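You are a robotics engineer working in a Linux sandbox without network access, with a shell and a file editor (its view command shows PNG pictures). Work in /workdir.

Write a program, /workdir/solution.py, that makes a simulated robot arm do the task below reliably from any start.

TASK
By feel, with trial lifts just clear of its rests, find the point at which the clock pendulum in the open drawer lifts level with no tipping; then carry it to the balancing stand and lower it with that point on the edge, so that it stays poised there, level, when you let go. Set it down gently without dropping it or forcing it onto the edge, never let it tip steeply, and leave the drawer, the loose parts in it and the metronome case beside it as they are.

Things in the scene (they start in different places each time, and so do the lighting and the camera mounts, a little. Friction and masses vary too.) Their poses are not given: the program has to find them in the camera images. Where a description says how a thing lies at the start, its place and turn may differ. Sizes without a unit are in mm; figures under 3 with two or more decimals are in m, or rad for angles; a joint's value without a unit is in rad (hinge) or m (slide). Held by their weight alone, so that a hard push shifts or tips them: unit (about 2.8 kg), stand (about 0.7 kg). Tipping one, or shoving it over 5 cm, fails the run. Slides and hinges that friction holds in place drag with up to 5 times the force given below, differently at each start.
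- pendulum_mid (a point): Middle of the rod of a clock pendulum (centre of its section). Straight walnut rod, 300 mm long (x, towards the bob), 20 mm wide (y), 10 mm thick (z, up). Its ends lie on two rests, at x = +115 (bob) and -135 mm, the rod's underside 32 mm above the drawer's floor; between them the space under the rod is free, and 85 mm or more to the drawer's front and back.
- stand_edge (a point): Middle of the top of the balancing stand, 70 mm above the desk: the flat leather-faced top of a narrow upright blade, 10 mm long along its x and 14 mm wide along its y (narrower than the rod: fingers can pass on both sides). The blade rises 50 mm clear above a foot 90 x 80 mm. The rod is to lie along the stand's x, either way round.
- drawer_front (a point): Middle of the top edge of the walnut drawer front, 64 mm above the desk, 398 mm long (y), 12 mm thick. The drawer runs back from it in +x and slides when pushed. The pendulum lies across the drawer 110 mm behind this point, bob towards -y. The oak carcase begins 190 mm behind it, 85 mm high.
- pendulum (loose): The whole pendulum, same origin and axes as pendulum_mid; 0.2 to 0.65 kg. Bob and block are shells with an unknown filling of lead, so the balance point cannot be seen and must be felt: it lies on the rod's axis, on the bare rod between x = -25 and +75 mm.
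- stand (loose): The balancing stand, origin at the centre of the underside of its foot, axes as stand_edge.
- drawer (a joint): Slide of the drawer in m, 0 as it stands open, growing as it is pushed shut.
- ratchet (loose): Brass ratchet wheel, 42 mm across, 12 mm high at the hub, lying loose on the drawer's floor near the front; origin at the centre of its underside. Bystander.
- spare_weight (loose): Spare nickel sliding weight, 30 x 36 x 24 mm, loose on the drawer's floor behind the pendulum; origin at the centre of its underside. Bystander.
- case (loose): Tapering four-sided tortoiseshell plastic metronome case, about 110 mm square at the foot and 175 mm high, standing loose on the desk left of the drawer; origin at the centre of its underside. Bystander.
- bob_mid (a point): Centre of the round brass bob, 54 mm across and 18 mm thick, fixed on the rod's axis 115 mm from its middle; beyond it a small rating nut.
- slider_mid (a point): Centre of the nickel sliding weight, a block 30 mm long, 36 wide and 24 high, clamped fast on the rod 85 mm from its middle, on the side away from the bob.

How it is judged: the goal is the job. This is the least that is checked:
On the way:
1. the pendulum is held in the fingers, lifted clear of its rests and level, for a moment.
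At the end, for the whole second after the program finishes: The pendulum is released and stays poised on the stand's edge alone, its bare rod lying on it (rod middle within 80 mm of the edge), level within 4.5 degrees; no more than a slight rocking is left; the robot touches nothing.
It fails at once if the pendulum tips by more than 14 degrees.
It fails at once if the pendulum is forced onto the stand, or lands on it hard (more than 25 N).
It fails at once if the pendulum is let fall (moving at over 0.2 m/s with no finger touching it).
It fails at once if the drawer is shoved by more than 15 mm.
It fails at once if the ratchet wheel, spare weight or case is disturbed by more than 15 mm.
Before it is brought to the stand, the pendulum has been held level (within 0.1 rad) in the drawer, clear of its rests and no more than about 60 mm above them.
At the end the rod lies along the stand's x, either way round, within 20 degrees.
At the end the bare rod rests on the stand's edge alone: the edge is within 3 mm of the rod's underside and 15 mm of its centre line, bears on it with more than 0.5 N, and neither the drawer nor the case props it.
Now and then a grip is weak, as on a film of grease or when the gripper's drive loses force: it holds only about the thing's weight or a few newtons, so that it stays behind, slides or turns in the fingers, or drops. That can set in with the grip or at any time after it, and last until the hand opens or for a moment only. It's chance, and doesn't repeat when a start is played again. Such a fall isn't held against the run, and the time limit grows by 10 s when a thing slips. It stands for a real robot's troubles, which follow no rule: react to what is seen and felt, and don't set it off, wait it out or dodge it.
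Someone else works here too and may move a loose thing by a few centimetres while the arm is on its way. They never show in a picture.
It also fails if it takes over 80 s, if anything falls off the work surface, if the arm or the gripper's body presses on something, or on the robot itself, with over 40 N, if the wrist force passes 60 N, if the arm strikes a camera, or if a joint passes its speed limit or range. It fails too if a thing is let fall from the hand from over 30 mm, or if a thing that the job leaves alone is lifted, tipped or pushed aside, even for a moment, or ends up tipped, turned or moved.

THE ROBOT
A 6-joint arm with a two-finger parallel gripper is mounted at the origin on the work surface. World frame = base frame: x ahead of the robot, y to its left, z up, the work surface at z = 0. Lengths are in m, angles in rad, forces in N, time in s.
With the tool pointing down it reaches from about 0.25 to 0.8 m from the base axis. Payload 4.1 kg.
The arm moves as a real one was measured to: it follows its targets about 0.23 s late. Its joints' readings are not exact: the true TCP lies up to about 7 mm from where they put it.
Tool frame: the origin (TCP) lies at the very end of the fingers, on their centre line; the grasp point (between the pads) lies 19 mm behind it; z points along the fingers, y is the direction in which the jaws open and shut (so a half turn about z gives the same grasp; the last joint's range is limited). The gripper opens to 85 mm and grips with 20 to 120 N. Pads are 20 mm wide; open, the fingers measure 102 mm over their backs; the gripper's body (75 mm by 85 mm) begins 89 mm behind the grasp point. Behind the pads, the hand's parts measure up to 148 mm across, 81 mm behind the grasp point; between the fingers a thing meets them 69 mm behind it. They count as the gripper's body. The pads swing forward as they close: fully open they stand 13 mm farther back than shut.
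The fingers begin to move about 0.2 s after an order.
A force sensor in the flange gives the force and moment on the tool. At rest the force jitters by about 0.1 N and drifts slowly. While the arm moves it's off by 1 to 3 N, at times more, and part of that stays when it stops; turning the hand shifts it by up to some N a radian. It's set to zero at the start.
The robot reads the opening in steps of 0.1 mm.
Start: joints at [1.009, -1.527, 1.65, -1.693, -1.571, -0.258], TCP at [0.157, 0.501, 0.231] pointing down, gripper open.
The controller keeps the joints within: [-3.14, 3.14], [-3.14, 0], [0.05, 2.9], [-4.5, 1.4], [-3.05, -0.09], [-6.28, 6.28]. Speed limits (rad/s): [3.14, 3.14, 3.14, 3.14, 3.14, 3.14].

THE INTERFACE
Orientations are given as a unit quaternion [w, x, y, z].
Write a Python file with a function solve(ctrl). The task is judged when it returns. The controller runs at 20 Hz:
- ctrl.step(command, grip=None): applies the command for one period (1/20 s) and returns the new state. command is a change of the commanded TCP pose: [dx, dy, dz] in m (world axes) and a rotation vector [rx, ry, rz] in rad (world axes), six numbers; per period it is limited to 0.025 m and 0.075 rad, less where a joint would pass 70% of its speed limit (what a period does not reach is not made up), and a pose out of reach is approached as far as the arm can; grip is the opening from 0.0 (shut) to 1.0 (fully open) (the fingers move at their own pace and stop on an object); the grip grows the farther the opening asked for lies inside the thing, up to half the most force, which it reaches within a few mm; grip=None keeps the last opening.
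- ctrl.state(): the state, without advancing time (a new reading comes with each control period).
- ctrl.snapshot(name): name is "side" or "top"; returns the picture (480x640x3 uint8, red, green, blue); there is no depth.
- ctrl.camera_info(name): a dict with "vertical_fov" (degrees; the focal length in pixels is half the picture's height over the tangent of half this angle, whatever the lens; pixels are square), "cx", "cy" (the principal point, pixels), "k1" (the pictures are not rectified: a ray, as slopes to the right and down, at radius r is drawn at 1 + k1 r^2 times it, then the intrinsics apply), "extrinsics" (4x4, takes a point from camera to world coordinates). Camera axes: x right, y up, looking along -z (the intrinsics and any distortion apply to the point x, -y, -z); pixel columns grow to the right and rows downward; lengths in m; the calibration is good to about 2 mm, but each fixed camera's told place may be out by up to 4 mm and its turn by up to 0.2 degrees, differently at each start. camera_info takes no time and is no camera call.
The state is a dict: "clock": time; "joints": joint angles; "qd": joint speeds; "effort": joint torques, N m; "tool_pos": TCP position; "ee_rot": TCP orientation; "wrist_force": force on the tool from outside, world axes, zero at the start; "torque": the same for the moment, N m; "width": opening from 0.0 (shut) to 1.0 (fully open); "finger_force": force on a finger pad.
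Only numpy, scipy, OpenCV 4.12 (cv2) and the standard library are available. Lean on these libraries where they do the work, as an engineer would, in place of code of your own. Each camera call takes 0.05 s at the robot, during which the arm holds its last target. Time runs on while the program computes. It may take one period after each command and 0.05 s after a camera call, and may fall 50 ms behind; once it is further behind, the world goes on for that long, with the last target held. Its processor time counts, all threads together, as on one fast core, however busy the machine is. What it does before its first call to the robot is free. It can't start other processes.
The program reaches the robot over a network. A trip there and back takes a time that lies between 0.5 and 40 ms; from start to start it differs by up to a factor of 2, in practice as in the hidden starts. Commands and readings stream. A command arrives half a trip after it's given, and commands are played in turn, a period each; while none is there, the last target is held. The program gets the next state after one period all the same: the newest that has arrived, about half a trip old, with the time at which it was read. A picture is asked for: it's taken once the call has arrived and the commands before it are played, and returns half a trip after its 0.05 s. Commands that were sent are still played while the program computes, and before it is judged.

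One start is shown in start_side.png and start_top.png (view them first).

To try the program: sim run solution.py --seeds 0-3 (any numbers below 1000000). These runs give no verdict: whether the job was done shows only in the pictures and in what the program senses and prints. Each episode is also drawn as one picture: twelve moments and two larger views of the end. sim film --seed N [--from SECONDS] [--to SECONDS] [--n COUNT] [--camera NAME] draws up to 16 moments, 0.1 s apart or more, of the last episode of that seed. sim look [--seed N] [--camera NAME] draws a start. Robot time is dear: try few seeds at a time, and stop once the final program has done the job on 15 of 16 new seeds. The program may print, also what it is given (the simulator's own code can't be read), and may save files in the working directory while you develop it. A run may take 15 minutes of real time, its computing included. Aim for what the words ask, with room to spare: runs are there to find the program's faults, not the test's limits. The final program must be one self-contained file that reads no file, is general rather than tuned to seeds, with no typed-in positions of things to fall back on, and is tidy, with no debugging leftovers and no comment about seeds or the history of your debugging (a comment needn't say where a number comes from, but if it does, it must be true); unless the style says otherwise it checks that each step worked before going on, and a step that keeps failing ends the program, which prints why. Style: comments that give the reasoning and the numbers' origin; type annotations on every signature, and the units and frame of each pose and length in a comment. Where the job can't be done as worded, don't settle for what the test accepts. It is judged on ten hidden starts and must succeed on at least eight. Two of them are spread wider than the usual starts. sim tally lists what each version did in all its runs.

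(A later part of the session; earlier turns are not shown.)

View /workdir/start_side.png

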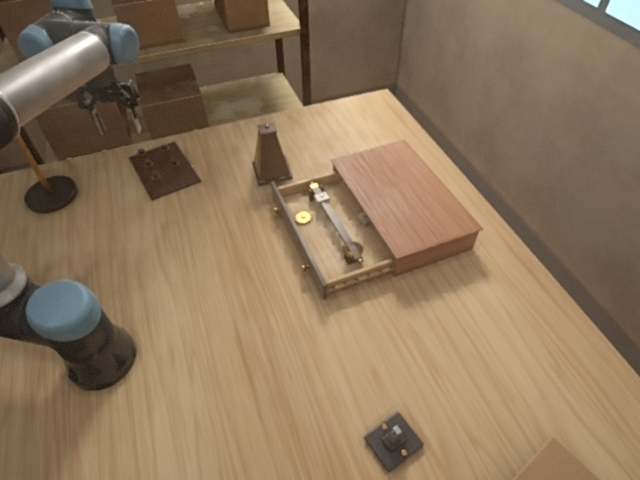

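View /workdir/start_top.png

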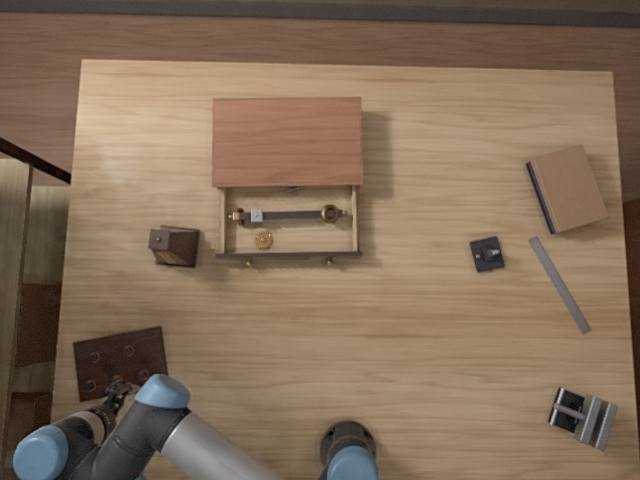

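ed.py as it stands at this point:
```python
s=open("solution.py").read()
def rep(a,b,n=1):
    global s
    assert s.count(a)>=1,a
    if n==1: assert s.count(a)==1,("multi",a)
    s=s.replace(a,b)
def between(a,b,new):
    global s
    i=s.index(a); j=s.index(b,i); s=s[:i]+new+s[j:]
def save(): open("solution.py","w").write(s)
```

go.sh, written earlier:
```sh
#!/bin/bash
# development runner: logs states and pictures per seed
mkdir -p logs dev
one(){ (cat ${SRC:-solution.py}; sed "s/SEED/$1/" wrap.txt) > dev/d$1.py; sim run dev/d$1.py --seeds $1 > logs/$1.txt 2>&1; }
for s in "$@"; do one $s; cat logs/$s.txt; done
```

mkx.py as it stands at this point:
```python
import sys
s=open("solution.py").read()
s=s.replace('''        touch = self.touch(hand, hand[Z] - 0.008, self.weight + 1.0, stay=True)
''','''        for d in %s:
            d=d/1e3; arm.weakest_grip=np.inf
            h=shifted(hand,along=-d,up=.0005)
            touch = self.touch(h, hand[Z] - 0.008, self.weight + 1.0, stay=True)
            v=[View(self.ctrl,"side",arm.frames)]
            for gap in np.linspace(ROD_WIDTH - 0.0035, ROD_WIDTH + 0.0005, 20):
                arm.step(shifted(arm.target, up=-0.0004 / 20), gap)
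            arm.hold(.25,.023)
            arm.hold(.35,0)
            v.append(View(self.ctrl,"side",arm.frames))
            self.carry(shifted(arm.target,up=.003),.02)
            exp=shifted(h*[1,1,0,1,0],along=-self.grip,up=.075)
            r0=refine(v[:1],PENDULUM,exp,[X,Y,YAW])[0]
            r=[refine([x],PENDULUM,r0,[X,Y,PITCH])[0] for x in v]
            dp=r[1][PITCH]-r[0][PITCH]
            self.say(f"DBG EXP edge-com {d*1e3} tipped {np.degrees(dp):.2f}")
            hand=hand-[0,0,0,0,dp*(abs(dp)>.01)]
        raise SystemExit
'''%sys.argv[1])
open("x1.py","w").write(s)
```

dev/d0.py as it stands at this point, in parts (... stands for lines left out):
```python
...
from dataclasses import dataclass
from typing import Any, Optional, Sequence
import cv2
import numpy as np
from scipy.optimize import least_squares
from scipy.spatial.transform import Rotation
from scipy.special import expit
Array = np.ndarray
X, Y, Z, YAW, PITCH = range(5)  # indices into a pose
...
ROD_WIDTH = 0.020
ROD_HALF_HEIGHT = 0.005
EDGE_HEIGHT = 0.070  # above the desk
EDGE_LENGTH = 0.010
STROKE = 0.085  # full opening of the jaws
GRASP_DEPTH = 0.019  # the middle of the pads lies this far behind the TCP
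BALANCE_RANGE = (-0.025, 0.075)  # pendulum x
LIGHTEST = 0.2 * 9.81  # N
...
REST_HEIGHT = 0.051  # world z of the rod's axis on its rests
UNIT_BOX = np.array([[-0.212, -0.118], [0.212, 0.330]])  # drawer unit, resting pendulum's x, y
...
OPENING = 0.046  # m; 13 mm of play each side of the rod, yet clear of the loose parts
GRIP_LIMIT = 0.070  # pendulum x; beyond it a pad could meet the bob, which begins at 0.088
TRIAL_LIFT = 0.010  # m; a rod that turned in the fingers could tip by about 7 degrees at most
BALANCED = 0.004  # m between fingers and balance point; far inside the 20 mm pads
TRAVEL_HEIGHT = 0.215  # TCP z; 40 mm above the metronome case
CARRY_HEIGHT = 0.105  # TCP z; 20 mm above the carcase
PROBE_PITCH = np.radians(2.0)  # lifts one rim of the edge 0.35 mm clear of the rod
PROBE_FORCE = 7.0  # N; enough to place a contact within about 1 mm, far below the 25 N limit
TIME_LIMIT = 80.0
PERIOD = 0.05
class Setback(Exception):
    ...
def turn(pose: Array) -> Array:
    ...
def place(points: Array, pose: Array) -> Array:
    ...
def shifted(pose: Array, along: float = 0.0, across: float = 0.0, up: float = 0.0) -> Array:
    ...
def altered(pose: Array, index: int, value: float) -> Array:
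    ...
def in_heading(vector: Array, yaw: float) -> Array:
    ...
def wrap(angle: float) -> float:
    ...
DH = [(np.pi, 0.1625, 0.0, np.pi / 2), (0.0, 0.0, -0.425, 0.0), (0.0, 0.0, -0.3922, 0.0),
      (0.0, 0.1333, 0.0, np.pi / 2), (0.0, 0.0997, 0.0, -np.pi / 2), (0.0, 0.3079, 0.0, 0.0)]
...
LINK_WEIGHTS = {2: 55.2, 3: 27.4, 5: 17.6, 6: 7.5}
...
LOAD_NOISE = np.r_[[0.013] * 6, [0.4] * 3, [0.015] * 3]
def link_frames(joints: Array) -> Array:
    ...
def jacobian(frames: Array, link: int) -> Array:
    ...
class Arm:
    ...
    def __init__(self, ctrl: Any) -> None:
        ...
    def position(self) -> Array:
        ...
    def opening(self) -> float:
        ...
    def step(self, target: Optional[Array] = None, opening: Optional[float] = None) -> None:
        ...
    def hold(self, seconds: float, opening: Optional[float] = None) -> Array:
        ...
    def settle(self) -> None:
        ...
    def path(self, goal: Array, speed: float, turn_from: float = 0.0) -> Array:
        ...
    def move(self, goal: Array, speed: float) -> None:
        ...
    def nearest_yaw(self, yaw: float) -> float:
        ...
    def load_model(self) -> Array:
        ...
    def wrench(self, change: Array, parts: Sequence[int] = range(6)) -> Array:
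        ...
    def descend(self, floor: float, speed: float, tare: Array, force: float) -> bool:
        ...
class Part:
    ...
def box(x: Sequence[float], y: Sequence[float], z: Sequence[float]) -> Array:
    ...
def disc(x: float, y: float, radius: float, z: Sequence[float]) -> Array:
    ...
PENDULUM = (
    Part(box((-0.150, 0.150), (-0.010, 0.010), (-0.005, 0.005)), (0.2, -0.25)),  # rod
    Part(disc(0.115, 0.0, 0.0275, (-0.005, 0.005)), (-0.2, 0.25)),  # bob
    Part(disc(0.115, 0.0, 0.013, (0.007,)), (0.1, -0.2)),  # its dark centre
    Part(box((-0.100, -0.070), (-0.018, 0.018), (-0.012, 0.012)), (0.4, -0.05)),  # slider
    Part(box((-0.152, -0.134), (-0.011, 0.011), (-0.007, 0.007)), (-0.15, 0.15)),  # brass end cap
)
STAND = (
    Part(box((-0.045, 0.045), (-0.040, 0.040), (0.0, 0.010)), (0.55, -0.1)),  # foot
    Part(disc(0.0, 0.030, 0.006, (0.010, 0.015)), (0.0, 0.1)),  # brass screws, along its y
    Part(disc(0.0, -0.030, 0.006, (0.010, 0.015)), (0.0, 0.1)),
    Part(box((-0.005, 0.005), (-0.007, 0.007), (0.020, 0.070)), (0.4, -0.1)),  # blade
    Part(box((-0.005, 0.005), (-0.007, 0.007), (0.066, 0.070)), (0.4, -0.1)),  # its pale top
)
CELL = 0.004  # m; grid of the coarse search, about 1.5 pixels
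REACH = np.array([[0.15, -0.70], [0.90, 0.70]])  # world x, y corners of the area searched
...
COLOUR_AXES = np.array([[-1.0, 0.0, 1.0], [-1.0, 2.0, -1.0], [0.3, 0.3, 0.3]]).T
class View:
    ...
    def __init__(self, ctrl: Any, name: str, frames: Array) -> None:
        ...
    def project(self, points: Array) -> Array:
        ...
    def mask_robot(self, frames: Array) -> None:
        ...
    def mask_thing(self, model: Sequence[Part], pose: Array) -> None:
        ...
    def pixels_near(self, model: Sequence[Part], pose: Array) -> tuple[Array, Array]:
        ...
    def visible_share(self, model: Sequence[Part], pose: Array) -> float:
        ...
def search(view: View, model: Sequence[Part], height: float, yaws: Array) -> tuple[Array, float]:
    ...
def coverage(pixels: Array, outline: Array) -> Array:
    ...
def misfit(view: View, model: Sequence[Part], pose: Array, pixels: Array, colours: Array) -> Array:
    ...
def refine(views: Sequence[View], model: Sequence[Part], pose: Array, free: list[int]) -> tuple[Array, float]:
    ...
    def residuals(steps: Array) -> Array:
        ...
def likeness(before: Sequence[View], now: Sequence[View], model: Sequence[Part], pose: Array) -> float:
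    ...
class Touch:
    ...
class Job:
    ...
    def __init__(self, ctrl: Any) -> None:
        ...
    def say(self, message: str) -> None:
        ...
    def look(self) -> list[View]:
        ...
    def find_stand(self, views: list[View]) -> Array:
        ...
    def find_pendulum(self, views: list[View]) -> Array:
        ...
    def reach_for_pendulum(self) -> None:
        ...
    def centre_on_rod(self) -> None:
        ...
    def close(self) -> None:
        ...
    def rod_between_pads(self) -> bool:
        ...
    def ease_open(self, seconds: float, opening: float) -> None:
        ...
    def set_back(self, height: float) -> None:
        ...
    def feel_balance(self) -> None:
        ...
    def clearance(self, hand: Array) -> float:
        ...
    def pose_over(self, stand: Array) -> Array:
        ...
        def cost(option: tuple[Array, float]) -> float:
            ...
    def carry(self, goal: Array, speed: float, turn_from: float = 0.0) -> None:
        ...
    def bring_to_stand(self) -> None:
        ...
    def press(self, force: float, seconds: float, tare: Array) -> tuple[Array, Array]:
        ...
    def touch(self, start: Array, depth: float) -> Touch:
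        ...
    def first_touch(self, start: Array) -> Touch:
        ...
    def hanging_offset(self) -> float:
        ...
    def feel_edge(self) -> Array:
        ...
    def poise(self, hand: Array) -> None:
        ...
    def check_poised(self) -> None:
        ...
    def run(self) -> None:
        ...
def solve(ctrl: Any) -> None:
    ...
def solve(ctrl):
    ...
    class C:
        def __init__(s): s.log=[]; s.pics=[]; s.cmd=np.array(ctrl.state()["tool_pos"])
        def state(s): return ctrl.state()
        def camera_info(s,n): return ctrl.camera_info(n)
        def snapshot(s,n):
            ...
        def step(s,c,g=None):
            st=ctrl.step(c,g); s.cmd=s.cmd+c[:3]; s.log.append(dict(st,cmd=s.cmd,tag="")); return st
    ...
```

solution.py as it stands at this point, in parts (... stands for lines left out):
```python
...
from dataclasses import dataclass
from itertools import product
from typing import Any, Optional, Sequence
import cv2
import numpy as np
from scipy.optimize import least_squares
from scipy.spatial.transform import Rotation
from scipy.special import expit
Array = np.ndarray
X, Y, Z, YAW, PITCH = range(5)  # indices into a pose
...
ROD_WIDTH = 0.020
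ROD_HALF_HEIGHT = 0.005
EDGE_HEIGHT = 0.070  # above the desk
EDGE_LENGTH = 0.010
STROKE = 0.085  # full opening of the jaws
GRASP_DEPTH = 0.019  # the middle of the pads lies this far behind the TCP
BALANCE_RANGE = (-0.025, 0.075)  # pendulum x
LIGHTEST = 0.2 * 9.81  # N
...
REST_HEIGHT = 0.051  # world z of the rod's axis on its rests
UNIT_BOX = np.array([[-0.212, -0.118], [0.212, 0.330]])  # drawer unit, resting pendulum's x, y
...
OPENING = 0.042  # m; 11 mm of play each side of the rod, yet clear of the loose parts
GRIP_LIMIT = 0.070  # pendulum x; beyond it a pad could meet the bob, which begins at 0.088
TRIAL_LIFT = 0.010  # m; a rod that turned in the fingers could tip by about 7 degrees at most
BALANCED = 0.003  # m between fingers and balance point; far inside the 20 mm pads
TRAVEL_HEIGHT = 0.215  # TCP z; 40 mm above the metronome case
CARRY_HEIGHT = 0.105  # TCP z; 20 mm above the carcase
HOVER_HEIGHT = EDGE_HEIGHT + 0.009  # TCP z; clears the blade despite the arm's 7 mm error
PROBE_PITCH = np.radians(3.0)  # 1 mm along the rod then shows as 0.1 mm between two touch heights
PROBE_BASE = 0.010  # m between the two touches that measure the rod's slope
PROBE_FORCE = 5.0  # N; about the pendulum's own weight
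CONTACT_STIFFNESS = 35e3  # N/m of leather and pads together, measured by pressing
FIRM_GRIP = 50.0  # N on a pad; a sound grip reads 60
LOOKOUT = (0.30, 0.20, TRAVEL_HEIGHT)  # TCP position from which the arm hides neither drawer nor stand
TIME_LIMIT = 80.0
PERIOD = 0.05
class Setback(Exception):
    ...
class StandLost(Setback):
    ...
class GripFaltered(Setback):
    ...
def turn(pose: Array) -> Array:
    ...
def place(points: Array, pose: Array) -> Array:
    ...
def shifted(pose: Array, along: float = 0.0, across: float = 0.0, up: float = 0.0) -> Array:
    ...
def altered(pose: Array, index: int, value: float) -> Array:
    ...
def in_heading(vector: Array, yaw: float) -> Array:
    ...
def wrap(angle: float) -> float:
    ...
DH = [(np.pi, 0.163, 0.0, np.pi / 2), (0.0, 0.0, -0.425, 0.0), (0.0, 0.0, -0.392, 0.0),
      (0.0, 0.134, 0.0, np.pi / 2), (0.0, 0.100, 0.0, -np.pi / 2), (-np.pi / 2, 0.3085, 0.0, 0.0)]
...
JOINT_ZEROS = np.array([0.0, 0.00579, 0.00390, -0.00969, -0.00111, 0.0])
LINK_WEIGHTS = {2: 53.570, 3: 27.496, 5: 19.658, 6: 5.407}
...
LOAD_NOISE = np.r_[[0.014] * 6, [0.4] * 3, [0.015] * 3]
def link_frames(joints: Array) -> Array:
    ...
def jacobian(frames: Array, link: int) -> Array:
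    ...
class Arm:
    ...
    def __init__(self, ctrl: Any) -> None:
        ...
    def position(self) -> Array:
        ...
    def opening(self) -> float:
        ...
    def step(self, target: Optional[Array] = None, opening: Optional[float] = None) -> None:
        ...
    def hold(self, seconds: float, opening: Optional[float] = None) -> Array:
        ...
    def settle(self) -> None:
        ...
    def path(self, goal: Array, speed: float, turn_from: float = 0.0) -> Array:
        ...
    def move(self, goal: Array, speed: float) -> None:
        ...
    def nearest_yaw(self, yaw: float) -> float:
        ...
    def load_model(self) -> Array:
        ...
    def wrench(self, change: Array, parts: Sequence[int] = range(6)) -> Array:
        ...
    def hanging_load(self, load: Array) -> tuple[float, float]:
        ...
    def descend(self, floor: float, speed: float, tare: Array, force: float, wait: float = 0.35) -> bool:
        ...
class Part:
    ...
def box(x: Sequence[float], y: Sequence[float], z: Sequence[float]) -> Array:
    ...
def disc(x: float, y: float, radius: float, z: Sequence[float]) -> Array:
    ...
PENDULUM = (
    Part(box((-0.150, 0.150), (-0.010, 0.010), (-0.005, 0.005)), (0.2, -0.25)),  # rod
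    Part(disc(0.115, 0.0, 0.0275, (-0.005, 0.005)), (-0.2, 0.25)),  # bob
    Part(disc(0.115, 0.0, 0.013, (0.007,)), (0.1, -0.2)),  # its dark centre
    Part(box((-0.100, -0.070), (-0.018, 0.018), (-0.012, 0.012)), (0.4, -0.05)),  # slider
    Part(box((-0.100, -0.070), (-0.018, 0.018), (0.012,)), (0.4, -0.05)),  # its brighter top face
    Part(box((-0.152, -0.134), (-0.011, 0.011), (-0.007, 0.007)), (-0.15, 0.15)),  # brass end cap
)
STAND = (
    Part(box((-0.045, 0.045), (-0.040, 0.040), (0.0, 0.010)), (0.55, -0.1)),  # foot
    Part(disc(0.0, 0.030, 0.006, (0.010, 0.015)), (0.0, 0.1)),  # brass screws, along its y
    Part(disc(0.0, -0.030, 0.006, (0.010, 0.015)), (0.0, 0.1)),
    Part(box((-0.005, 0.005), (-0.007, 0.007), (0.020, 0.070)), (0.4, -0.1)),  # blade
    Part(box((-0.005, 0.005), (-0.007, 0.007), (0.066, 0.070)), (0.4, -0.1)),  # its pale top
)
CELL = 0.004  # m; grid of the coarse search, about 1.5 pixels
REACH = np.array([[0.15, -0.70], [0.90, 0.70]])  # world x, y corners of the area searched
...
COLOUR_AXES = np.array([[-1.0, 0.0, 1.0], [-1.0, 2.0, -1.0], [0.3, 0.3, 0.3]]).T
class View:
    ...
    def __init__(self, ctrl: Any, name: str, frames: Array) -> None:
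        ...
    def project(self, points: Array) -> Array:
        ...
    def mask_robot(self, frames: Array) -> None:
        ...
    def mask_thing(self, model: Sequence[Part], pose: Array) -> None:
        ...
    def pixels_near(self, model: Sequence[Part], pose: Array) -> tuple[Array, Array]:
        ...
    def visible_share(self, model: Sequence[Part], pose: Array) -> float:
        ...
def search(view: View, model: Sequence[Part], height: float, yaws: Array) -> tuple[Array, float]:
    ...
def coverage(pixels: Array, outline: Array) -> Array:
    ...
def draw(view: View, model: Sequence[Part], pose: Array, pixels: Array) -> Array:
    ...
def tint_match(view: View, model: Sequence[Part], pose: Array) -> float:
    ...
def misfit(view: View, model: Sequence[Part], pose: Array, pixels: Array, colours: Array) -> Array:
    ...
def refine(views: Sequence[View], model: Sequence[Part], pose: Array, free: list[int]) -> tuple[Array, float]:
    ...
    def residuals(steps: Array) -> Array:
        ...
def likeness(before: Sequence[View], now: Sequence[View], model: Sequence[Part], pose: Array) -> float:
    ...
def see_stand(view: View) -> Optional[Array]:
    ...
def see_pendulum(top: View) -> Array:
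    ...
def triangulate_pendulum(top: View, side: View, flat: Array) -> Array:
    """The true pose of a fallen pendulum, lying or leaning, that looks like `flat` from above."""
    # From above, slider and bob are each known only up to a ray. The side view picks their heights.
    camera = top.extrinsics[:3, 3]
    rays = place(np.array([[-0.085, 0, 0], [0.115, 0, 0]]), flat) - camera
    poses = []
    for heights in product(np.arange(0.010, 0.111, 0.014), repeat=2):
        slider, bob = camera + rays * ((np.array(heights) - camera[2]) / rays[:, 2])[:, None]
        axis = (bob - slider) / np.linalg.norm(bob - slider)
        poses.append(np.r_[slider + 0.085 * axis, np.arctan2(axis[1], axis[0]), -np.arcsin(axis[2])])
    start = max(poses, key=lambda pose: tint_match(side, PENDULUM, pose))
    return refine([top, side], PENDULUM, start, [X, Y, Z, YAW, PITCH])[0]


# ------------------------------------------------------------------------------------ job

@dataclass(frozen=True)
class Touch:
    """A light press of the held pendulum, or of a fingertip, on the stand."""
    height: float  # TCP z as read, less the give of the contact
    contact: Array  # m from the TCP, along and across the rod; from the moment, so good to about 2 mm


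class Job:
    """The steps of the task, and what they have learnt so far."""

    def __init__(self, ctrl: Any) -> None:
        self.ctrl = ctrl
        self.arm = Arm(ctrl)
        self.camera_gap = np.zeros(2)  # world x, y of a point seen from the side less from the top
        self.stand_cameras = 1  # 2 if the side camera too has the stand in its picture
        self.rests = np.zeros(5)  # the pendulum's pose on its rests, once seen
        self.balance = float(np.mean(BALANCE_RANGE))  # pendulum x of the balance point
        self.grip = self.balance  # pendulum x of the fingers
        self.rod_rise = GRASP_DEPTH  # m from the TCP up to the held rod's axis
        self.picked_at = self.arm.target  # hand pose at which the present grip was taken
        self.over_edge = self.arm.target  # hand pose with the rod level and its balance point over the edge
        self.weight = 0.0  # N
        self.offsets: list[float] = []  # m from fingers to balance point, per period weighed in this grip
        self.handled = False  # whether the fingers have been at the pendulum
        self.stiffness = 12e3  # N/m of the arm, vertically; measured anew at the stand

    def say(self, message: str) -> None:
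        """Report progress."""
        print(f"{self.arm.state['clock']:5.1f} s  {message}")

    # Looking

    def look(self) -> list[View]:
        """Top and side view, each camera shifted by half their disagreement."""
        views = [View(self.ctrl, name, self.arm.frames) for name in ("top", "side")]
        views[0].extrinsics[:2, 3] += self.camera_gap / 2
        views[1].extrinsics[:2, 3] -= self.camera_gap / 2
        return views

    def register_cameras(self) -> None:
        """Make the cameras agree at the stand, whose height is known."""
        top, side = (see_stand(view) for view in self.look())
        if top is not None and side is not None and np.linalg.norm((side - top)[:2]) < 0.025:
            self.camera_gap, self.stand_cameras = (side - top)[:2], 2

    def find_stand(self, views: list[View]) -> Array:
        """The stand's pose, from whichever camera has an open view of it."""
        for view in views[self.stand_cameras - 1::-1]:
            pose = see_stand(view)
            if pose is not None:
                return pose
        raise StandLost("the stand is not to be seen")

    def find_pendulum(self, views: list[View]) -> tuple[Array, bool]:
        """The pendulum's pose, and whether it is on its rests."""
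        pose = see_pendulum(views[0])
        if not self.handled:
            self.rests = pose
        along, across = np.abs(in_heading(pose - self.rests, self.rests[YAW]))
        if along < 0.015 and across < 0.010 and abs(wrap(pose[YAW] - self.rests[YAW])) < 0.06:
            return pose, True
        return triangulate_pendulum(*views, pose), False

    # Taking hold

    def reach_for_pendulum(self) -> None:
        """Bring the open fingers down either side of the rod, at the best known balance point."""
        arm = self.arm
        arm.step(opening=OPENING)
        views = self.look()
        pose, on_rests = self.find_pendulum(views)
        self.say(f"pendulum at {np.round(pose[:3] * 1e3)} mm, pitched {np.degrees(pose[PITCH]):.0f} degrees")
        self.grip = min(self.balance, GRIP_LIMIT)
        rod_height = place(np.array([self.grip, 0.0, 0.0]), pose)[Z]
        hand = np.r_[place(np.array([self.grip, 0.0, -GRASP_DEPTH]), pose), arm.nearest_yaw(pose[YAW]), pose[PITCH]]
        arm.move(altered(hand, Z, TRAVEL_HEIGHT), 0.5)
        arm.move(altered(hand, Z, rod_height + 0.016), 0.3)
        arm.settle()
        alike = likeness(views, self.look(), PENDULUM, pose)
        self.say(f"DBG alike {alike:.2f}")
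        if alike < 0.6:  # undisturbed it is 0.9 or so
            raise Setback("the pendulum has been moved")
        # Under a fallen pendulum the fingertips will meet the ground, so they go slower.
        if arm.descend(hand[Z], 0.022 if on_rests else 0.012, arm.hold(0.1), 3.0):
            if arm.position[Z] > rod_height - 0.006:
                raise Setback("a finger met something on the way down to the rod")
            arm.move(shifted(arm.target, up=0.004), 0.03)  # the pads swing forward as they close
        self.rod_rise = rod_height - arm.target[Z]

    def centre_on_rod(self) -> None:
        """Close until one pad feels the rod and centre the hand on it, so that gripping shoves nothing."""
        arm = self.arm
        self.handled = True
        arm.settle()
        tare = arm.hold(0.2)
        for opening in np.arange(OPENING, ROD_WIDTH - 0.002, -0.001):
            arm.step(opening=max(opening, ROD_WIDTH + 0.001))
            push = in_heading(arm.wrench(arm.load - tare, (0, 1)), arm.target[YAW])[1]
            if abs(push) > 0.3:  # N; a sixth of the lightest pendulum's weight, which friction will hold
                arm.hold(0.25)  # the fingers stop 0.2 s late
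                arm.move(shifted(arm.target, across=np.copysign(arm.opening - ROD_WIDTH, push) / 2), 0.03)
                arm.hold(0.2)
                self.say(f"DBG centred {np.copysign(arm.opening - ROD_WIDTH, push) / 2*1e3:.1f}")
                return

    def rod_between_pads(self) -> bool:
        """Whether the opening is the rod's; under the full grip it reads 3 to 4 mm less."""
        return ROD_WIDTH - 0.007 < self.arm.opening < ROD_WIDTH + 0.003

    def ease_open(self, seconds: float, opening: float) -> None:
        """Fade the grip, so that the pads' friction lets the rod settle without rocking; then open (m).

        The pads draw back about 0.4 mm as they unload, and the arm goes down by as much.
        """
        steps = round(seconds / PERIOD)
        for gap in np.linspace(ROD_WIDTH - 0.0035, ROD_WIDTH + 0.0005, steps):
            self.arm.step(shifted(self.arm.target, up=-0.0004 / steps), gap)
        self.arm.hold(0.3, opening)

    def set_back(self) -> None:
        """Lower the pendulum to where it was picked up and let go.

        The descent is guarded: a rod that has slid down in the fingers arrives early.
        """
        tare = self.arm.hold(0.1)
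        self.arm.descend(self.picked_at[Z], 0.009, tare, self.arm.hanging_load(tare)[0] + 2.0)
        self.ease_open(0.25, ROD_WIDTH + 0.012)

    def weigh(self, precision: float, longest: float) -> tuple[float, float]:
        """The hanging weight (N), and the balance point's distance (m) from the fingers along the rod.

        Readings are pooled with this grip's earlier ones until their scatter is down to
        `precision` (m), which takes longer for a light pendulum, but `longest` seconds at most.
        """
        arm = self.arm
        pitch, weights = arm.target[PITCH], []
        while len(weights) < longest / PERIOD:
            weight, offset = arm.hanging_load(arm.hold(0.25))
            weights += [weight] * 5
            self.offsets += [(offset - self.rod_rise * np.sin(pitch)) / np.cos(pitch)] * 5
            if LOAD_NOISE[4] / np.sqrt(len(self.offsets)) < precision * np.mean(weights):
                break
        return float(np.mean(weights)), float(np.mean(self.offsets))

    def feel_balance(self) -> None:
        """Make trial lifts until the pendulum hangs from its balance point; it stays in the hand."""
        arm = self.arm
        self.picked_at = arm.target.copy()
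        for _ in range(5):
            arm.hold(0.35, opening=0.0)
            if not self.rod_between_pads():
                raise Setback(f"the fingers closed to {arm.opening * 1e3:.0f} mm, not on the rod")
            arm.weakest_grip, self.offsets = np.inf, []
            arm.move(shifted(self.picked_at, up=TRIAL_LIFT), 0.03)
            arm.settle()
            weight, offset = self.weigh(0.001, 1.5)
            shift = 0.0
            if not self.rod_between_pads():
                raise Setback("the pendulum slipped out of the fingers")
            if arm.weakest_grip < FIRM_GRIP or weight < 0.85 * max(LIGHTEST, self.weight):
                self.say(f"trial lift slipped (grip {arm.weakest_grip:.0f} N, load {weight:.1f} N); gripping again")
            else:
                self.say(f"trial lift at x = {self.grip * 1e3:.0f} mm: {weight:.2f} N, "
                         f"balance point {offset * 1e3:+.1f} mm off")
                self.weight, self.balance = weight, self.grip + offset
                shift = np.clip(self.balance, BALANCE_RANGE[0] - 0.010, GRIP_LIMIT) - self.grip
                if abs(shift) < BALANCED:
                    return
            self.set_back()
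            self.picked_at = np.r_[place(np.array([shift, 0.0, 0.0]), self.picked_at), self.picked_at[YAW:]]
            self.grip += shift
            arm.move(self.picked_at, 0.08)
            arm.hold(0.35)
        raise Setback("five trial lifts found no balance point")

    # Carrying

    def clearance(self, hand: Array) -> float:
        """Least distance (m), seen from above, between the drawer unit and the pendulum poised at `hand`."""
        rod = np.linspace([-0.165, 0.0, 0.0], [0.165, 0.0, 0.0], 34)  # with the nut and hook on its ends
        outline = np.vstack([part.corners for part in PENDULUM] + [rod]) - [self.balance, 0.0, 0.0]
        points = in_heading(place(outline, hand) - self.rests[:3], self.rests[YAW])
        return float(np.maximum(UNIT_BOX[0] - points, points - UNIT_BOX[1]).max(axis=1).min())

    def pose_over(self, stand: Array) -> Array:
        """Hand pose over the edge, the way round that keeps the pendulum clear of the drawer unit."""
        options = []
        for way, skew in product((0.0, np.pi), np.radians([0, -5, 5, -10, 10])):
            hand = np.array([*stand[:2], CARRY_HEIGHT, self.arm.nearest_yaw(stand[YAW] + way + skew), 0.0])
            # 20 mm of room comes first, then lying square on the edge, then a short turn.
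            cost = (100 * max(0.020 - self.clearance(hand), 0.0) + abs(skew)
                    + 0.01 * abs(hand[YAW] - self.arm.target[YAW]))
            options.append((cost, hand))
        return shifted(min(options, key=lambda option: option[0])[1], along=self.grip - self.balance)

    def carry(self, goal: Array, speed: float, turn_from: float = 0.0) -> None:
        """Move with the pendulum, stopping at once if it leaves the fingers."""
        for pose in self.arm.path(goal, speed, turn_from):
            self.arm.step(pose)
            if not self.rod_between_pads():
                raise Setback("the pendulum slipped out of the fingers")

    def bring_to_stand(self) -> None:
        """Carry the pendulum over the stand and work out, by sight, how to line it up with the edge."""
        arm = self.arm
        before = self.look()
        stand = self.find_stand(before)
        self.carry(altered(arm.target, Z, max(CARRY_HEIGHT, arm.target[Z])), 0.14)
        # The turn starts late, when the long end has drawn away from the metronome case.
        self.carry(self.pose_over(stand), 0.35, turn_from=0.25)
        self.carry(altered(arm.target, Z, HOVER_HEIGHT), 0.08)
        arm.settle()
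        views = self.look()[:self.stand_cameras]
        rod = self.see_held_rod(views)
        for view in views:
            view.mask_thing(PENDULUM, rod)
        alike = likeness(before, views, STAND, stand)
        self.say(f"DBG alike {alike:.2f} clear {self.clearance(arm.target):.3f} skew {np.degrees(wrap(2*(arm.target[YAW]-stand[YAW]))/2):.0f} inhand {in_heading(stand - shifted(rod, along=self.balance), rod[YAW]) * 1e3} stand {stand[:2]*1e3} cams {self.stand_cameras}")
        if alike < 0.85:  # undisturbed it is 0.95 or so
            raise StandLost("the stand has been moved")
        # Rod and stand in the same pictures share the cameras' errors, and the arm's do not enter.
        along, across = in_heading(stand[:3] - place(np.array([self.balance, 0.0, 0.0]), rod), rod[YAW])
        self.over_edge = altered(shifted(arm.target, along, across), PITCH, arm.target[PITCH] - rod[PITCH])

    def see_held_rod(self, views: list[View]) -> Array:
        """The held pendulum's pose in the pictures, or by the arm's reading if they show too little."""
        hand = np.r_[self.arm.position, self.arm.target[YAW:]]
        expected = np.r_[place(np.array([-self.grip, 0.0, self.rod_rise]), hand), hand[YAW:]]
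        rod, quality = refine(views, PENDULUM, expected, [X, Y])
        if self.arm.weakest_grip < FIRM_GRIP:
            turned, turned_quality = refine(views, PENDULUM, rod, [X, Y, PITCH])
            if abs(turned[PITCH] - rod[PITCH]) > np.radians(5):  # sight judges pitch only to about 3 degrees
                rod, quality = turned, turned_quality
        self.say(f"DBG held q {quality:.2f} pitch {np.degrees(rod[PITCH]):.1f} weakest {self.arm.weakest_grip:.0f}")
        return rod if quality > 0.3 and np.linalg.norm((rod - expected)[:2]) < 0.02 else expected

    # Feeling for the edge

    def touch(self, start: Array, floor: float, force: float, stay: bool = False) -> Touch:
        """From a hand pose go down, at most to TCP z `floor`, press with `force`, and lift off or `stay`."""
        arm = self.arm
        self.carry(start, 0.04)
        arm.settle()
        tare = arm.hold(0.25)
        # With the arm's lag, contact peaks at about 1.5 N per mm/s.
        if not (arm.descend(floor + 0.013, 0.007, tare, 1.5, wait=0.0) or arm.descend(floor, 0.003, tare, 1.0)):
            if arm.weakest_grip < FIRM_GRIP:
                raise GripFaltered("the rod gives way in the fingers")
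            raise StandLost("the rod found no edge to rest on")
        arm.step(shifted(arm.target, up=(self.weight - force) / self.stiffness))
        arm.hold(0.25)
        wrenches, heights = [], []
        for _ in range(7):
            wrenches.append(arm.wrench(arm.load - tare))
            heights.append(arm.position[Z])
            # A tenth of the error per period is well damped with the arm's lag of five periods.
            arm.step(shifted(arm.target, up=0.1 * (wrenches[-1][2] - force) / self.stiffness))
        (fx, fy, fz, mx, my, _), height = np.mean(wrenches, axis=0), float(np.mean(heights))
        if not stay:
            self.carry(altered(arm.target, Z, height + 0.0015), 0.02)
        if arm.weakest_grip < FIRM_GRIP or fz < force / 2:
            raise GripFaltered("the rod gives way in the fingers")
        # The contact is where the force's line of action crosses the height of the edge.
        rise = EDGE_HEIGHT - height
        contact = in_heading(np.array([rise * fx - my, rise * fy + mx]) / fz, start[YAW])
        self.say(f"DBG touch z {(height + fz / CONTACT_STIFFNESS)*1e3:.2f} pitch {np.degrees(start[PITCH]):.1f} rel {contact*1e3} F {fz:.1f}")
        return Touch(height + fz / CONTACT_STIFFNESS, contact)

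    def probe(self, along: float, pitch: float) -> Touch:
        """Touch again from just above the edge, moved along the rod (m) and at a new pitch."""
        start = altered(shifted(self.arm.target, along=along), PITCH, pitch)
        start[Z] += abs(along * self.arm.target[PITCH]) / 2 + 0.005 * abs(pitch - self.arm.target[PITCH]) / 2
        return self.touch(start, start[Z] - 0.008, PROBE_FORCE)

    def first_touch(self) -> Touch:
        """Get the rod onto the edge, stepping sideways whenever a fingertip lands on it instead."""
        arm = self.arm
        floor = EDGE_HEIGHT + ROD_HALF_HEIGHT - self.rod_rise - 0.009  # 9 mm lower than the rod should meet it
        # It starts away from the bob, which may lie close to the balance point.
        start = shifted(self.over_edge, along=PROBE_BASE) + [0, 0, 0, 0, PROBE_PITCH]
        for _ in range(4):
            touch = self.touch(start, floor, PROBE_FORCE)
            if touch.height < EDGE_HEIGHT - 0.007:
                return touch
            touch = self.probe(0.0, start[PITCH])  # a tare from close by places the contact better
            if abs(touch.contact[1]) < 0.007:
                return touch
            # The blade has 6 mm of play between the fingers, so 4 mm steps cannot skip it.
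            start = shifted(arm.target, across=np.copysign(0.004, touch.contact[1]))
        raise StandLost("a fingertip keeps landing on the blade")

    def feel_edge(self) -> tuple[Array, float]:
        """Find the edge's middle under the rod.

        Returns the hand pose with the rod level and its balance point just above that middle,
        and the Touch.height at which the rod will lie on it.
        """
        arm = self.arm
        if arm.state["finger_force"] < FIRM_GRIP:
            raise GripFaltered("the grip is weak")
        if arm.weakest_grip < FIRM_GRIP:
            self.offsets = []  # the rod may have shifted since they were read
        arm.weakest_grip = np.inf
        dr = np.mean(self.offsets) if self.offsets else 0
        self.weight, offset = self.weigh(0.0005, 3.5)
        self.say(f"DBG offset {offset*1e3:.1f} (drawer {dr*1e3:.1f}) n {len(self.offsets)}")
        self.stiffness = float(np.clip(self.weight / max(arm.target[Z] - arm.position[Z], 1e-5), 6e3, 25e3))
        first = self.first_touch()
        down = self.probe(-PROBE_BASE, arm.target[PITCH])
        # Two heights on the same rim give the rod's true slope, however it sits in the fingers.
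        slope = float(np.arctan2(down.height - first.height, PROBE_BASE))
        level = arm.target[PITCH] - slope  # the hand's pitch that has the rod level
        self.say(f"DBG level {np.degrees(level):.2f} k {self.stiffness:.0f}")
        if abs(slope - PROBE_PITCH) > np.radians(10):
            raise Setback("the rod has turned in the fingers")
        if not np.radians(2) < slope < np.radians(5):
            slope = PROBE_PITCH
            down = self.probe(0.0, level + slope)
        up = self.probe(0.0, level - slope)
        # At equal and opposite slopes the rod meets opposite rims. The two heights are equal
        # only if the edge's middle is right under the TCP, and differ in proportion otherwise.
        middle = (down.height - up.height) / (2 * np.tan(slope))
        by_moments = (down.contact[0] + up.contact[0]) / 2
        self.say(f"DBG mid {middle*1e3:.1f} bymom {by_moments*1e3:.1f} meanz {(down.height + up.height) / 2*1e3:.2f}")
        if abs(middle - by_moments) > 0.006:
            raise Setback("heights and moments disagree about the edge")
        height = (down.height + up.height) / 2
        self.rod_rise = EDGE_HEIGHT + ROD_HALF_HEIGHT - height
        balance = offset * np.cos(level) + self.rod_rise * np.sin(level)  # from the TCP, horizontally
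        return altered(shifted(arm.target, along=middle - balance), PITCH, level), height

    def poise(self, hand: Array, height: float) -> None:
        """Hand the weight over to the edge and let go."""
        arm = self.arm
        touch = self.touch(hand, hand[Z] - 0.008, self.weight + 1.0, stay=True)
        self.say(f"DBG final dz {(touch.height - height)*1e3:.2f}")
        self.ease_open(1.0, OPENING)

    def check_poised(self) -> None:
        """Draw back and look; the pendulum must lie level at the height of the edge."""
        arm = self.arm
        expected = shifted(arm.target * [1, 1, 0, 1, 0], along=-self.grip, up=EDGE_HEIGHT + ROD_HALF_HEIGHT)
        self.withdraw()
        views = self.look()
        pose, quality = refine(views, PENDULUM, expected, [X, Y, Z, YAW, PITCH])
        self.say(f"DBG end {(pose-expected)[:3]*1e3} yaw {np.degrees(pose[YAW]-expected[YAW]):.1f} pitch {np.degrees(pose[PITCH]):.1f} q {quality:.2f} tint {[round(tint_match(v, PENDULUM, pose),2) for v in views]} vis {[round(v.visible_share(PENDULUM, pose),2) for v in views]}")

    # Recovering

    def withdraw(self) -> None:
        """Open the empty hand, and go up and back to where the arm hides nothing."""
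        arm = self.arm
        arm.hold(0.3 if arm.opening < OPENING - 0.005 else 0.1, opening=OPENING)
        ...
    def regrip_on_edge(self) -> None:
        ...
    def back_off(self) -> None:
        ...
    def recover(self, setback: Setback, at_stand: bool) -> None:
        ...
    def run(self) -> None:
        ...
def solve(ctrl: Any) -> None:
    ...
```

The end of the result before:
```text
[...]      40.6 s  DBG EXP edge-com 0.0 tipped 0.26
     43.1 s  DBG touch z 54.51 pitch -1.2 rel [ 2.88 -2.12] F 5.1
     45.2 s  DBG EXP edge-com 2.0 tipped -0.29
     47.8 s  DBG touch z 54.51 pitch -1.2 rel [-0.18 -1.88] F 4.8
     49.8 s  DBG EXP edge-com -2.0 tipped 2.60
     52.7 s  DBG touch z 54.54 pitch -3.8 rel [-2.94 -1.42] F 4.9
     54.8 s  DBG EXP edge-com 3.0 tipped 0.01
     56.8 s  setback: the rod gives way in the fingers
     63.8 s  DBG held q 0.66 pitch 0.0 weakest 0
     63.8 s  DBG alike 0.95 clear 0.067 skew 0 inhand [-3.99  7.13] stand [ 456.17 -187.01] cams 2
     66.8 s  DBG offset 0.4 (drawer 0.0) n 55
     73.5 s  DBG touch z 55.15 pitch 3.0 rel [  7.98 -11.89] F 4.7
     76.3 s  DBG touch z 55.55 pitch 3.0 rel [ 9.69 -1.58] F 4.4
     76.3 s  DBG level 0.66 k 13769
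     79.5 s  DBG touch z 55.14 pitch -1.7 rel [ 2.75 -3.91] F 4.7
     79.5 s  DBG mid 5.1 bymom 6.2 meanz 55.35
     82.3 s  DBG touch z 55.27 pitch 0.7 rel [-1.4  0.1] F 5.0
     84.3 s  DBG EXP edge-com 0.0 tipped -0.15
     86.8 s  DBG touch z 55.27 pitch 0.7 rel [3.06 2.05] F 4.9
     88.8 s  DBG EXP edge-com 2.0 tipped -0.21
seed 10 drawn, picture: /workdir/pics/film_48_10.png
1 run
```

```bash
cd /workdir; python3 - <<'E'
s=open("mkx.py").read()
s=s.replace('''            arm.hold(.25,.023)
            arm.hold(.35,0)
            v.append(View(self.ctrl,"side",arm.frames))
''','''            arm.hold(.25,.024)
            for _ in range(3): v.append(View(self.ctrl,"side",arm.frames)); arm.hold(.05)
            for gap in np.linspace(.022,.016,6): arm.step(opening=gap)
            arm.hold(.3,0)
            v.append(View(self.ctrl,"side",arm.frames))
''').replace("dp=r[1][PITCH]","dp=r[-1][PITCH]").replace("{np.degrees(dp):.2f}","{np.degrees([x[PITCH]-r[0][PITCH] for x in r[1:]])}").replace("up=.0005","up=.001")
open("mkx.py","w").write(s)
E
python3 mkx.py "(0,2,-2,3,-3,4,-4,5,-5)"; SRC=x1.py ./go.sh 5 | grep -v "DBG touch"
```

```text
seed 5: stopped at 90.00 s: out of time (90.0 s, 2.88 s of it while the program computed)
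  peaks (forces smoothed over 0.04 s; joint_speed as a share of its limit): {'wrist_N': 13.14, 'joint_speed': 0.38}
  printed:
      0.7 s  pendulum at [517. 179.  51.] mm, pitched 0 degrees
      4.6 s  DBG alike 0.94
      9.1 s  DBG centred 0.5
     11.2 s  trial lift at x = 25 mm: 5.07 N, balance point +1.2 mm off
     15.9 s  DBG held q 0.72 pitch 0.0 weakest 62
     15.9 s  DBG alike 0.95 clear 0.304 skew 0 inhand [-3.3   3.41] stand [ 470.87 -362.76] cams 2
     17.3 s  DBG offset 1.9 (drawer 1.2) n 35
     26.4 s  DBG level 0.14 k 10170
     29.6 s  DBG mid 2.4 bymom 3.9 meanz 56.87
     35.2 s  DBG EXP edge-com 0.0 tipped [-0.02 -0.08 -0.05 -0.11]
     40.6 s  DBG EXP edge-com 2.0 tipped [-0.7  -0.61 -0.15 -0.46]
     46.0 s  DBG EXP edge-com -2.0 tipped [2.4  2.02 0.73 1.78]
     51.0 s  DBG EXP edge-com 3.0 tipped [-0.71 -1.19 -1.75 -2.88]
     56.0 s  DBG EXP edge-com -3.0 tipped [3.21 4.47 5.1  2.4 ]
     61.0 s  DBG EXP edge-com 4.0 tipped [ -2.01  -3.88  -6.6  -23.5 ]
     63.8 s  setback: the rod gives way in the fingers
     68.2 s  DBG held q 0.27 pitch 0.0 weakest 60
     68.2 s  DBG alike 0.95 clear 0.305 skew -0 inhand [-0.29  0.27] stand [ 467.36 -363.27] cams 2
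     68.6 s  DBG offset -1.1 (drawer 1.9) n 40
     79.5 s  DBG level 19.43 k 9794
     79.5 s  setback: the rod has turned in the fingers
     84.0 s  DBG held q 0.27 pitch 0.0 weakest 60
     84.0 s  DBG alike 0.94 clear 0.305 skew 0 inhand [-0.3   0.28] stand [ 468.25 -363.1 ] cams 2
     84.5 s  DBG offset -4.0 (drawer -1.1) n 45
seed 5 drawn, picture: /workdir/pics/film_49_5.png
1 run
```

```bash
cd /workdir; cat > p8.py <<'E'
from ed import *
between("    def ease_open(","    def set_back(",'''    def ease_open(self, seconds: float, opening: float) -> None:
        """Fade the grip, so that the pads' friction lets the rod settle without rocking; then open (m).

        The rod only starts to turn in the last 4 N of grip, the last 0.25 mm, so most of the time goes there.
        The pads draw back by about an eighth of what they open, and the arm follows them down.
        """
        shares = np.linspace(0, 1, round(seconds / PERIOD))
        start = self.arm.target
        for widening in np.interp(shares, [0, 0.35, 1], [0.0, 0.00325, 0.00355]):
            self.arm.step(shifted(start, up=-widening / 8), ROD_WIDTH - 0.0035 + widening)
        self.arm.hold(0.3, opening)

''')
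rep('''        self.ease_open(1.0, OPENING)
''','''        if abs(touch.height - height + 0.00012) > 0.0002:  # lying flat, the rod sits about 0.12 mm lower
            raise Setback("the edge is not where it was felt to be")
        self.dbg = View(self.ctrl, "side", arm.frames)
        self.ease_open(1.8, OPENING)
''')
between("        pose, quality = refine(views, PENDULUM, expected, [X, Y, Z, YAW, PITCH])","    # Recovering",'''        stereo = self.stand_cameras == 2 and views[1].visible_share(PENDULUM, expected) > 0.7
        pose, _ = refine(views[:1 + stereo], PENDULUM, expected, [X, Y, Z, YAW, PITCH] if stereo else [X, Y, YAW])
        v2 = View(self.ctrl, "side", arm.frames); v2.clear = self.dbg.clear
        r0 = refine([self.dbg], PENDULUM, expected, [X, Y, YAW])[0]
        ra, rb = (refine([v], PENDULUM, r0, [X, Y, PITCH])[0] for v in (self.dbg, v2))
        self.say(f"DBG end {(pose-expected)[:3]*1e3} pitch {np.degrees(pose[PITCH]):.1f} SETTLED {np.degrees(rb[PITCH]-ra[PITCH]):.2f} tint {tint_match(views[0], PENDULUM, pose):.2f} stereo {stereo}")
        # A pendulum that has tipped off lies 10 degrees or more askew and has slid by 20 mm or more.
        if (tint_match(views[0], PENDULUM, pose) < 0.4 or abs(pose[PITCH]) > np.radians(4.5)
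                or np.linalg.norm((pose - expected)[:3]) > 0.018):
            raise Setback("the pendulum did not stay level on the edge")

''')
save()
E
python3 p8.py; ./go.sh 7 | grep -v "DBG touch" && ! grep -q Traceback logs/7.txt && ./go.sh 10 13 14 15 16 | grep -v "DBG touch"
```

```text
seed 7: ran (48.84 s, 1.72 s of it while the program computed)
  peaks (forces smoothed over 0.04 s; joint_speed as a share of its limit): {'wrist_N': 6.34, 'joint_speed': 0.32}
  printed:
      0.7 s  pendulum at [580. 110.  51.] mm, pitched 0 degrees
      4.9 s  DBG alike 0.91
      9.4 s  DBG centred 0.5
     12.1 s  trial lift at x = 25 mm: 3.08 N, balance point -23.3 mm off
     17.4 s  trial lift at x = 2 mm: 3.10 N, balance point +1.5 mm off
     22.0 s  DBG held q 0.66 pitch 0.0 weakest 60
     22.0 s  DBG alike 0.98 clear 0.225 skew -0 inhand [-0.52  3.56] stand [ 563.88 -399.85] cams 2
     25.2 s  DBG offset 1.5 (drawer 1.5) n 85
     35.5 s  DBG level -1.19 k 8379
     38.9 s  DBG mid 2.0 bymom -0.3 meanz 54.05
     41.5 s  DBG final dz -0.16
     47.2 s  DBG end [ 0.95  3.1  -2.24] pitch 0.6 SETTLED 0.42 tint 0.73 stereo True
     47.2 s  done: the pendulum is poised on the edge
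seed 7 drawn, picture: /workdir/pics/film_50_7.png
1 run
seed 10: ran (44.92 s, 1.7 s of it while the program computed)
  peaks (forces smoothed over 0.04 s; joint_speed as a share of its limit): {'wrist_N': 5.64, 'joint_speed': 0.35}
  printed:
      0.7 s  pendulum at [611. 201.  51.] mm, pitched 0 degrees
      4.8 s  DBG alike 0.97
      9.1 s  DBG centred 2.5
     11.4 s  trial lift at x = 25 mm: 3.91 N, balance point +19.0 mm off
     16.1 s  trial lift at x = 44 mm: 3.89 N, balance point -2.0 mm off
     20.1 s  DBG held q 0.63 pitch 0.0 weakest 60
     20.1 s  DBG alike 0.96 clear 0.070 skew 0 inhand [-2.25  6.84] stand [ 456.12 -187.55] cams 2
     22.2 s  DBG offset -1.0 (drawer -2.0) n 55
     32.2 s  DBG level -1.30 k 13553
     35.5 s  DBG mid 0.7 bymom -0.1 meanz 54.70
     38.3 s  DBG final dz -0.16
     43.2 s  DBG end [-4.93  4.88 -1.97] pitch 1.4 SETTLED -0.10 tint 0.73 stereo True
     43.2 s  done: the pendulum is poised on the edge
seed 10 drawn, picture: /workdir/pics/film_51_10.png
1 run
seed 13: ran (43.13 s, 1.94 s of it while the program computed)
  peaks (forces smoothed over 0.04 s; joint_speed as a share of its limit): {'wrist_N': 6.11, 'joint_speed': 0.36}; upsets: ['stand was moved 32 mm at 13.4 s']
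  printed:
      0.7 s  pendulum at [653.  75.  51.] mm, pitched 0 degrees
      5.1 s  DBG alike 0.97
     11.0 s  trial lift at x = 25 mm: 5.39 N, balance point -0.4 mm off
     15.5 s  DBG held q 0.57 pitch 0.0 weakest 62
     15.5 s  DBG alike 0.18 clear 0.202 skew -0 inhand [0.86 2.94] stand [ 479.36 -386.42] cams 2
     15.5 s  setback: the stand has been moved
     20.1 s  DBG held q 0.53 pitch 0.0 weakest 62
     20.1 s  DBG alike 0.98 clear 0.230 skew 0 inhand [-0.13  2.7 ] stand [ 462.26 -414.17] cams 2
     21.2 s  DBG offset 1.7 (drawer -0.4) n 30
     30.3 s  DBG level 0.12 k 9624
     33.4 s  DBG mid 3.4 bymom 3.9 meanz 56.82
     36.0 s  DBG final dz -0.09
     41.5 s  DBG end [-0.89  3.14  0.  ] pitch 0.0 SETTLED -0.22 tint 0.77 stereo False
     41.5 s  done: the pendulum is poised on the edge
seed 13 drawn, picture: /workdir/pics/film_52_13.png
1 run
seed 14: ran (51.08 s, 1.68 s of it while the program computed)
  peaks (forces smoothed over 0.04 s; joint_speed as a share of its limit): {'wrist_N': 5.34, 'joint_speed': 0.48}
  printed:
      0.7 s  pendulum at [563. -22.  51.] mm, pitched 0 degrees
      5.2 s  DBG alike 0.96
      9.8 s  DBG centred 0.5
     12.9 s  trial lift slipped (grip 35 N, load 2.6 N); gripping again
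     16.8 s  trial lift at x = 25 mm: 3.81 N, balance point +37.7 mm off
     22.3 s  trial lift at x = 63 mm: 3.82 N, balance point -0.5 mm off
     26.9 s  DBG held q 0.61 pitch 0.0 weakest 61
     26.9 s  DBG alike 0.97 clear 0.056 skew 0 inhand [-3.47 -3.96] stand [ 637.05 -314.49] cams 2
     29.0 s  DBG offset -1.0 (drawer -0.5) n 55
     38.1 s  DBG level 0.04 k 7911
     41.3 s  DBG mid 3.6 bymom -0.2 meanz 56.94
     43.9 s  DBG final dz -0.10
     49.4 s  DBG end [2.36 4.34 2.17] pitch 0.4 SETTLED -0.32 tint 0.74 stereo True
     49.4 s  done: the pendulum is poised on the edge
seed 14 drawn, picture: /workdir/pics/film_53_14.png
1 run
seed 15: ran (43.64 s, 1.77 s of it while the program computed)
  peaks (forces smoothed over 0.04 s; joint_speed as a share of its limit): {'wrist_N': 5.81, 'joint_speed': 0.31}
  printed:
      0.7 s  pendulum at [572. 272.  51.] mm, pitched 0 degrees
      4.5 s  DBG alike 0.92
      8.6 s  DBG centred 5.0
     10.7 s  trial lift at x = 25 mm: 5.15 N, balance point +7.8 mm off
     15.4 s  trial lift at x = 33 mm: 5.14 N, balance point -0.0 mm off
     20.4 s  DBG held q 0.68 pitch 0.0 weakest 61
     20.4 s  DBG alike 0.97 clear 0.381 skew -0 inhand [-4.02  5.04] stand [ 565.33 -377.43] cams 2
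     21.6 s  DBG offset 0.8 (drawer -0.0) n 30
     30.7 s  DBG level 0.04 k 8423
     33.8 s  DBG mid 1.5 bymom -1.2 meanz 56.90
     36.4 s  DBG final dz -0.10
     41.9 s  DBG end [-2.98  4.51 -0.35] pitch 0.6 SETTLED 0.22 tint 0.76 stereo True
     41.9 s  done: the pendulum is poised on the edge
seed 15 drawn, picture: /workdir/pics/film_54_15.png
1 run
seed 16: ran (52.49 s, 1.96 s of it while the program computed)
  peaks (forces smoothed over 0.04 s; joint_speed as a share of its limit): {'wrist_N': 7.27, 'joint_speed': 0.39}; upsets: ['stand was moved 20 mm at 19.9 s']
  printed:
      0.7 s  pendulum at [685. 154.  51.] mm, pitched 0 degrees
      5.1 s  DBG alike 0.94
      9.7 s  DBG centred 0.5
     12.4 s  trial lift at x = 25 mm: 3.12 N, balance point -11.2 mm off
     17.6 s  trial lift at x = 14 mm: 3.12 N, balance point +0.2 mm off
     22.2 s  DBG held q 0.63 pitch 0.0 weakest 60
     22.2 s  DBG alike 0.40 clear 0.059 skew 0 inhand [-0.06  0.81] stand [ 490.11 -208.29] cams 2
     22.2 s  setback: the stand has been moved
     26.6 s  DBG held q 0.65 pitch 0.0 weakest 60
     26.6 s  DBG alike 0.97 clear 0.068 skew 0 inhand [ 0.25 -0.01] stand [ 510.19 -213.03] cams 2
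     29.5 s  DBG offset 1.1 (drawer 0.2) n 80
     39.8 s  DBG level -1.19 k 11173
     43.0 s  DBG mid -2.2 bymom -2.6 meanz 54.01
     45.8 s  DBG final dz -0.17
     50.8 s  DBG end [-0.44 -0.97  0.63] pitch 0.6 SETTLED -0.14 tint 0.71 stereo True
     50.8 s  done: the pendulum is poised on the edge
seed 16 drawn, picture: /workdir/pics/film_55_16.png
1 run
```

```bash
cd /workdir; python3 - <<'E'
s=open("wrap.txt").read()
s=s.replace("            st=ctrl.step(c,g);","""            F=FAULT
            if g is not None: s.g=g
            if F and s.log:
                l=s.log[-1]
                if not hasattr(s,"t0") and l["finger_force"]>50 and eval(F[0],dict(x=l["tool_pos"][0],y=l["tool_pos"][1],z=l["tool_pos"][2],t=l["clock"])): s.t0=l["clock"]; print("FAULT at",s.t0)
                if hasattr(s,"t0") and not hasattr(s,"over"):
                    if l["clock"]>s.t0+F[1] or s.g>.015/.085: s.over=1; g=s.g
                    else: g=F[2]/85
            st=ctrl.step(c,g);""").replace("F=FAULT","F=FLT")
open("wrap.txt","w").write(s)
s=open("go.sh").read().replace('sed "s/SEED/$1/"','sed "s/SEED/$1/;s/FLT/${FLT:-None}/"'); open("go.sh","w").write(s)
E
FLT='("y<-.2 and z>.1",.4,26)' ./go.sh 15 | grep -v "DBG touch"; FLT='("y<.06 and z>.1",.4,26)' ./go.sh 5 | grep -v "DBG touch";  FLT='("t>33",99,19.85)' ./go.sh 10 | grep -v "DBG touch"
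```

```text
seed 15: ran (61.51 s, 5.4 s of it while the program computed)
  peaks (forces smoothed over 0.04 s; joint_speed as a share of its limit): {'wrist_N': 14.79, 'joint_speed': 0.35}
  printed:
      0.7 s  pendulum at [572. 272.  51.] mm, pitched 0 degrees
      4.6 s  DBG alike 0.93
      8.7 s  DBG centred 5.0
     10.8 s  trial lift at x = 25 mm: 5.14 N, balance point +8.5 mm off
     15.4 s  trial lift at x = 33 mm: 5.14 N, balance point -0.4 mm off
    FAULT at 18.5083
     18.8 s  setback: the pendulum slipped out of the fingers
     22.1 s  pendulum at [ 591. -309.    8.] mm, pitched 3 degrees
     26.7 s  DBG alike 0.97
     28.2 s  setback: a finger met something on the way down to the rod
     31.6 s  pendulum at [ 591. -309.    8.] mm, pitched 3 degrees
     36.3 s  DBG alike 0.97
     37.8 s  setback: a finger met something on the way down to the rod
     41.2 s  pendulum at [ 591. -308.    8.] mm, pitched 3 degrees
     45.8 s  DBG alike 0.98
     47.3 s  setback: a finger met something on the way down to the rod
     50.7 s  pendulum at [ 591. -308.    8.] mm, pitched 3 degrees
     55.4 s  DBG alike 0.98
     56.9 s  setback: a finger met something on the way down to the rod
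     60.2 s  giving up after five setbacks
seed 15 drawn, picture: /workdir/pics/film_56_15.png
1 run
seed 5: ran (54.7 s, 2.99 s of it while the program computed)
  peaks (forces smoothed over 0.04 s; joint_speed as a share of its limit): {'wrist_N': 5.73, 'joint_speed': 0.39}
  printed:
      0.7 s  pendulum at [517. 179.  51.] mm, pitched 0 degrees
      4.7 s  DBG alike 0.93
      9.2 s  DBG centred 0.5
     11.2 s  trial lift at x = 25 mm: 5.08 N, balance point +1.7 mm off
    FAULT at 13.2667
     13.6 s  setback: the pendulum slipped out of the fingers
     16.0 s  pendulum at [500. -58.  43.] mm, pitched 14 degrees
     19.8 s  DBG alike 0.97
     25.4 s  DBG centred 2.5
     27.5 s  trial lift at x = 27 mm: 5.10 N, balance point -1.0 mm off
     32.0 s  DBG held q 0.69 pitch 0.0 weakest 61
     32.0 s  DBG alike 0.95 clear 0.304 skew -0 inhand [-4.71  3.27] stand [ 470.84 -362.65] cams 2
     33.4 s  DBG offset 1.3 (drawer -1.0) n 35
     41.9 s  DBG level 0.19 k 10024
     45.1 s  DBG mid 1.4 bymom -1.9 meanz 58.62
     47.6 s  DBG final dz -0.06
     53.0 s  DBG end [-3.67  4.1  -1.46] pitch 1.3 SETTLED 0.16 tint 0.75 stereo True
     53.0 s  done: the pendulum is poised on the edge
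seed 5 drawn, picture: /workdir/pics/film_57_5.png
1 run
seed 10: ran (65.79 s, 2.17 s of it while the program computed)
  peaks (forces smoothed over 0.04 s; joint_speed as a share of its limit): {'wrist_N': 6.61, 'joint_speed': 0.35}
  printed:
      0.7 s  pendulum at [611. 201.  51.] mm, pitched 0 degrees
      4.9 s  DBG alike 0.97
      9.2 s  DBG centred 2.5
     11.5 s  trial lift at x = 25 mm: 3.92 N, balance point +17.1 mm off
     16.2 s  trial lift at x = 42 mm: 3.88 N, balance point -0.6 mm off
     20.2 s  DBG held q 0.64 pitch 0.0 weakest 60
     20.2 s  DBG alike 0.96 clear 0.069 skew 0 inhand [-2.25  6.88] stand [ 456.1  -187.48] cams 2
     22.4 s  DBG offset -0.2 (drawer -0.6) n 55
     32.5 s  DBG level -1.28 k 13447
    FAULT at 33.05
     35.1 s  setback: the rod gives way in the fingers
     42.1 s  DBG held q 0.66 pitch 0.0 weakest 0
     42.1 s  DBG alike 0.95 clear 0.068 skew 0 inhand [-2.59  7.19] stand [ 456.23 -186.95] cams 2
     45.1 s  DBG offset 0.9 (drawer 0.0) n 55
     53.4 s  DBG level 0.32 k 13214
     56.6 s  DBG mid 2.8 bymom 2.2 meanz 59.99
     59.2 s  DBG final dz -0.09
     64.1 s  DBG end [-4.9   5.1  -2.14] pitch 1.3 SETTLED -0.22 tint 0.73 stereo True
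     64.1 s  done: the pendulum is poised on the edge
seed 10 drawn, picture: /workdir/pics/film_58_10.png
1 run
```

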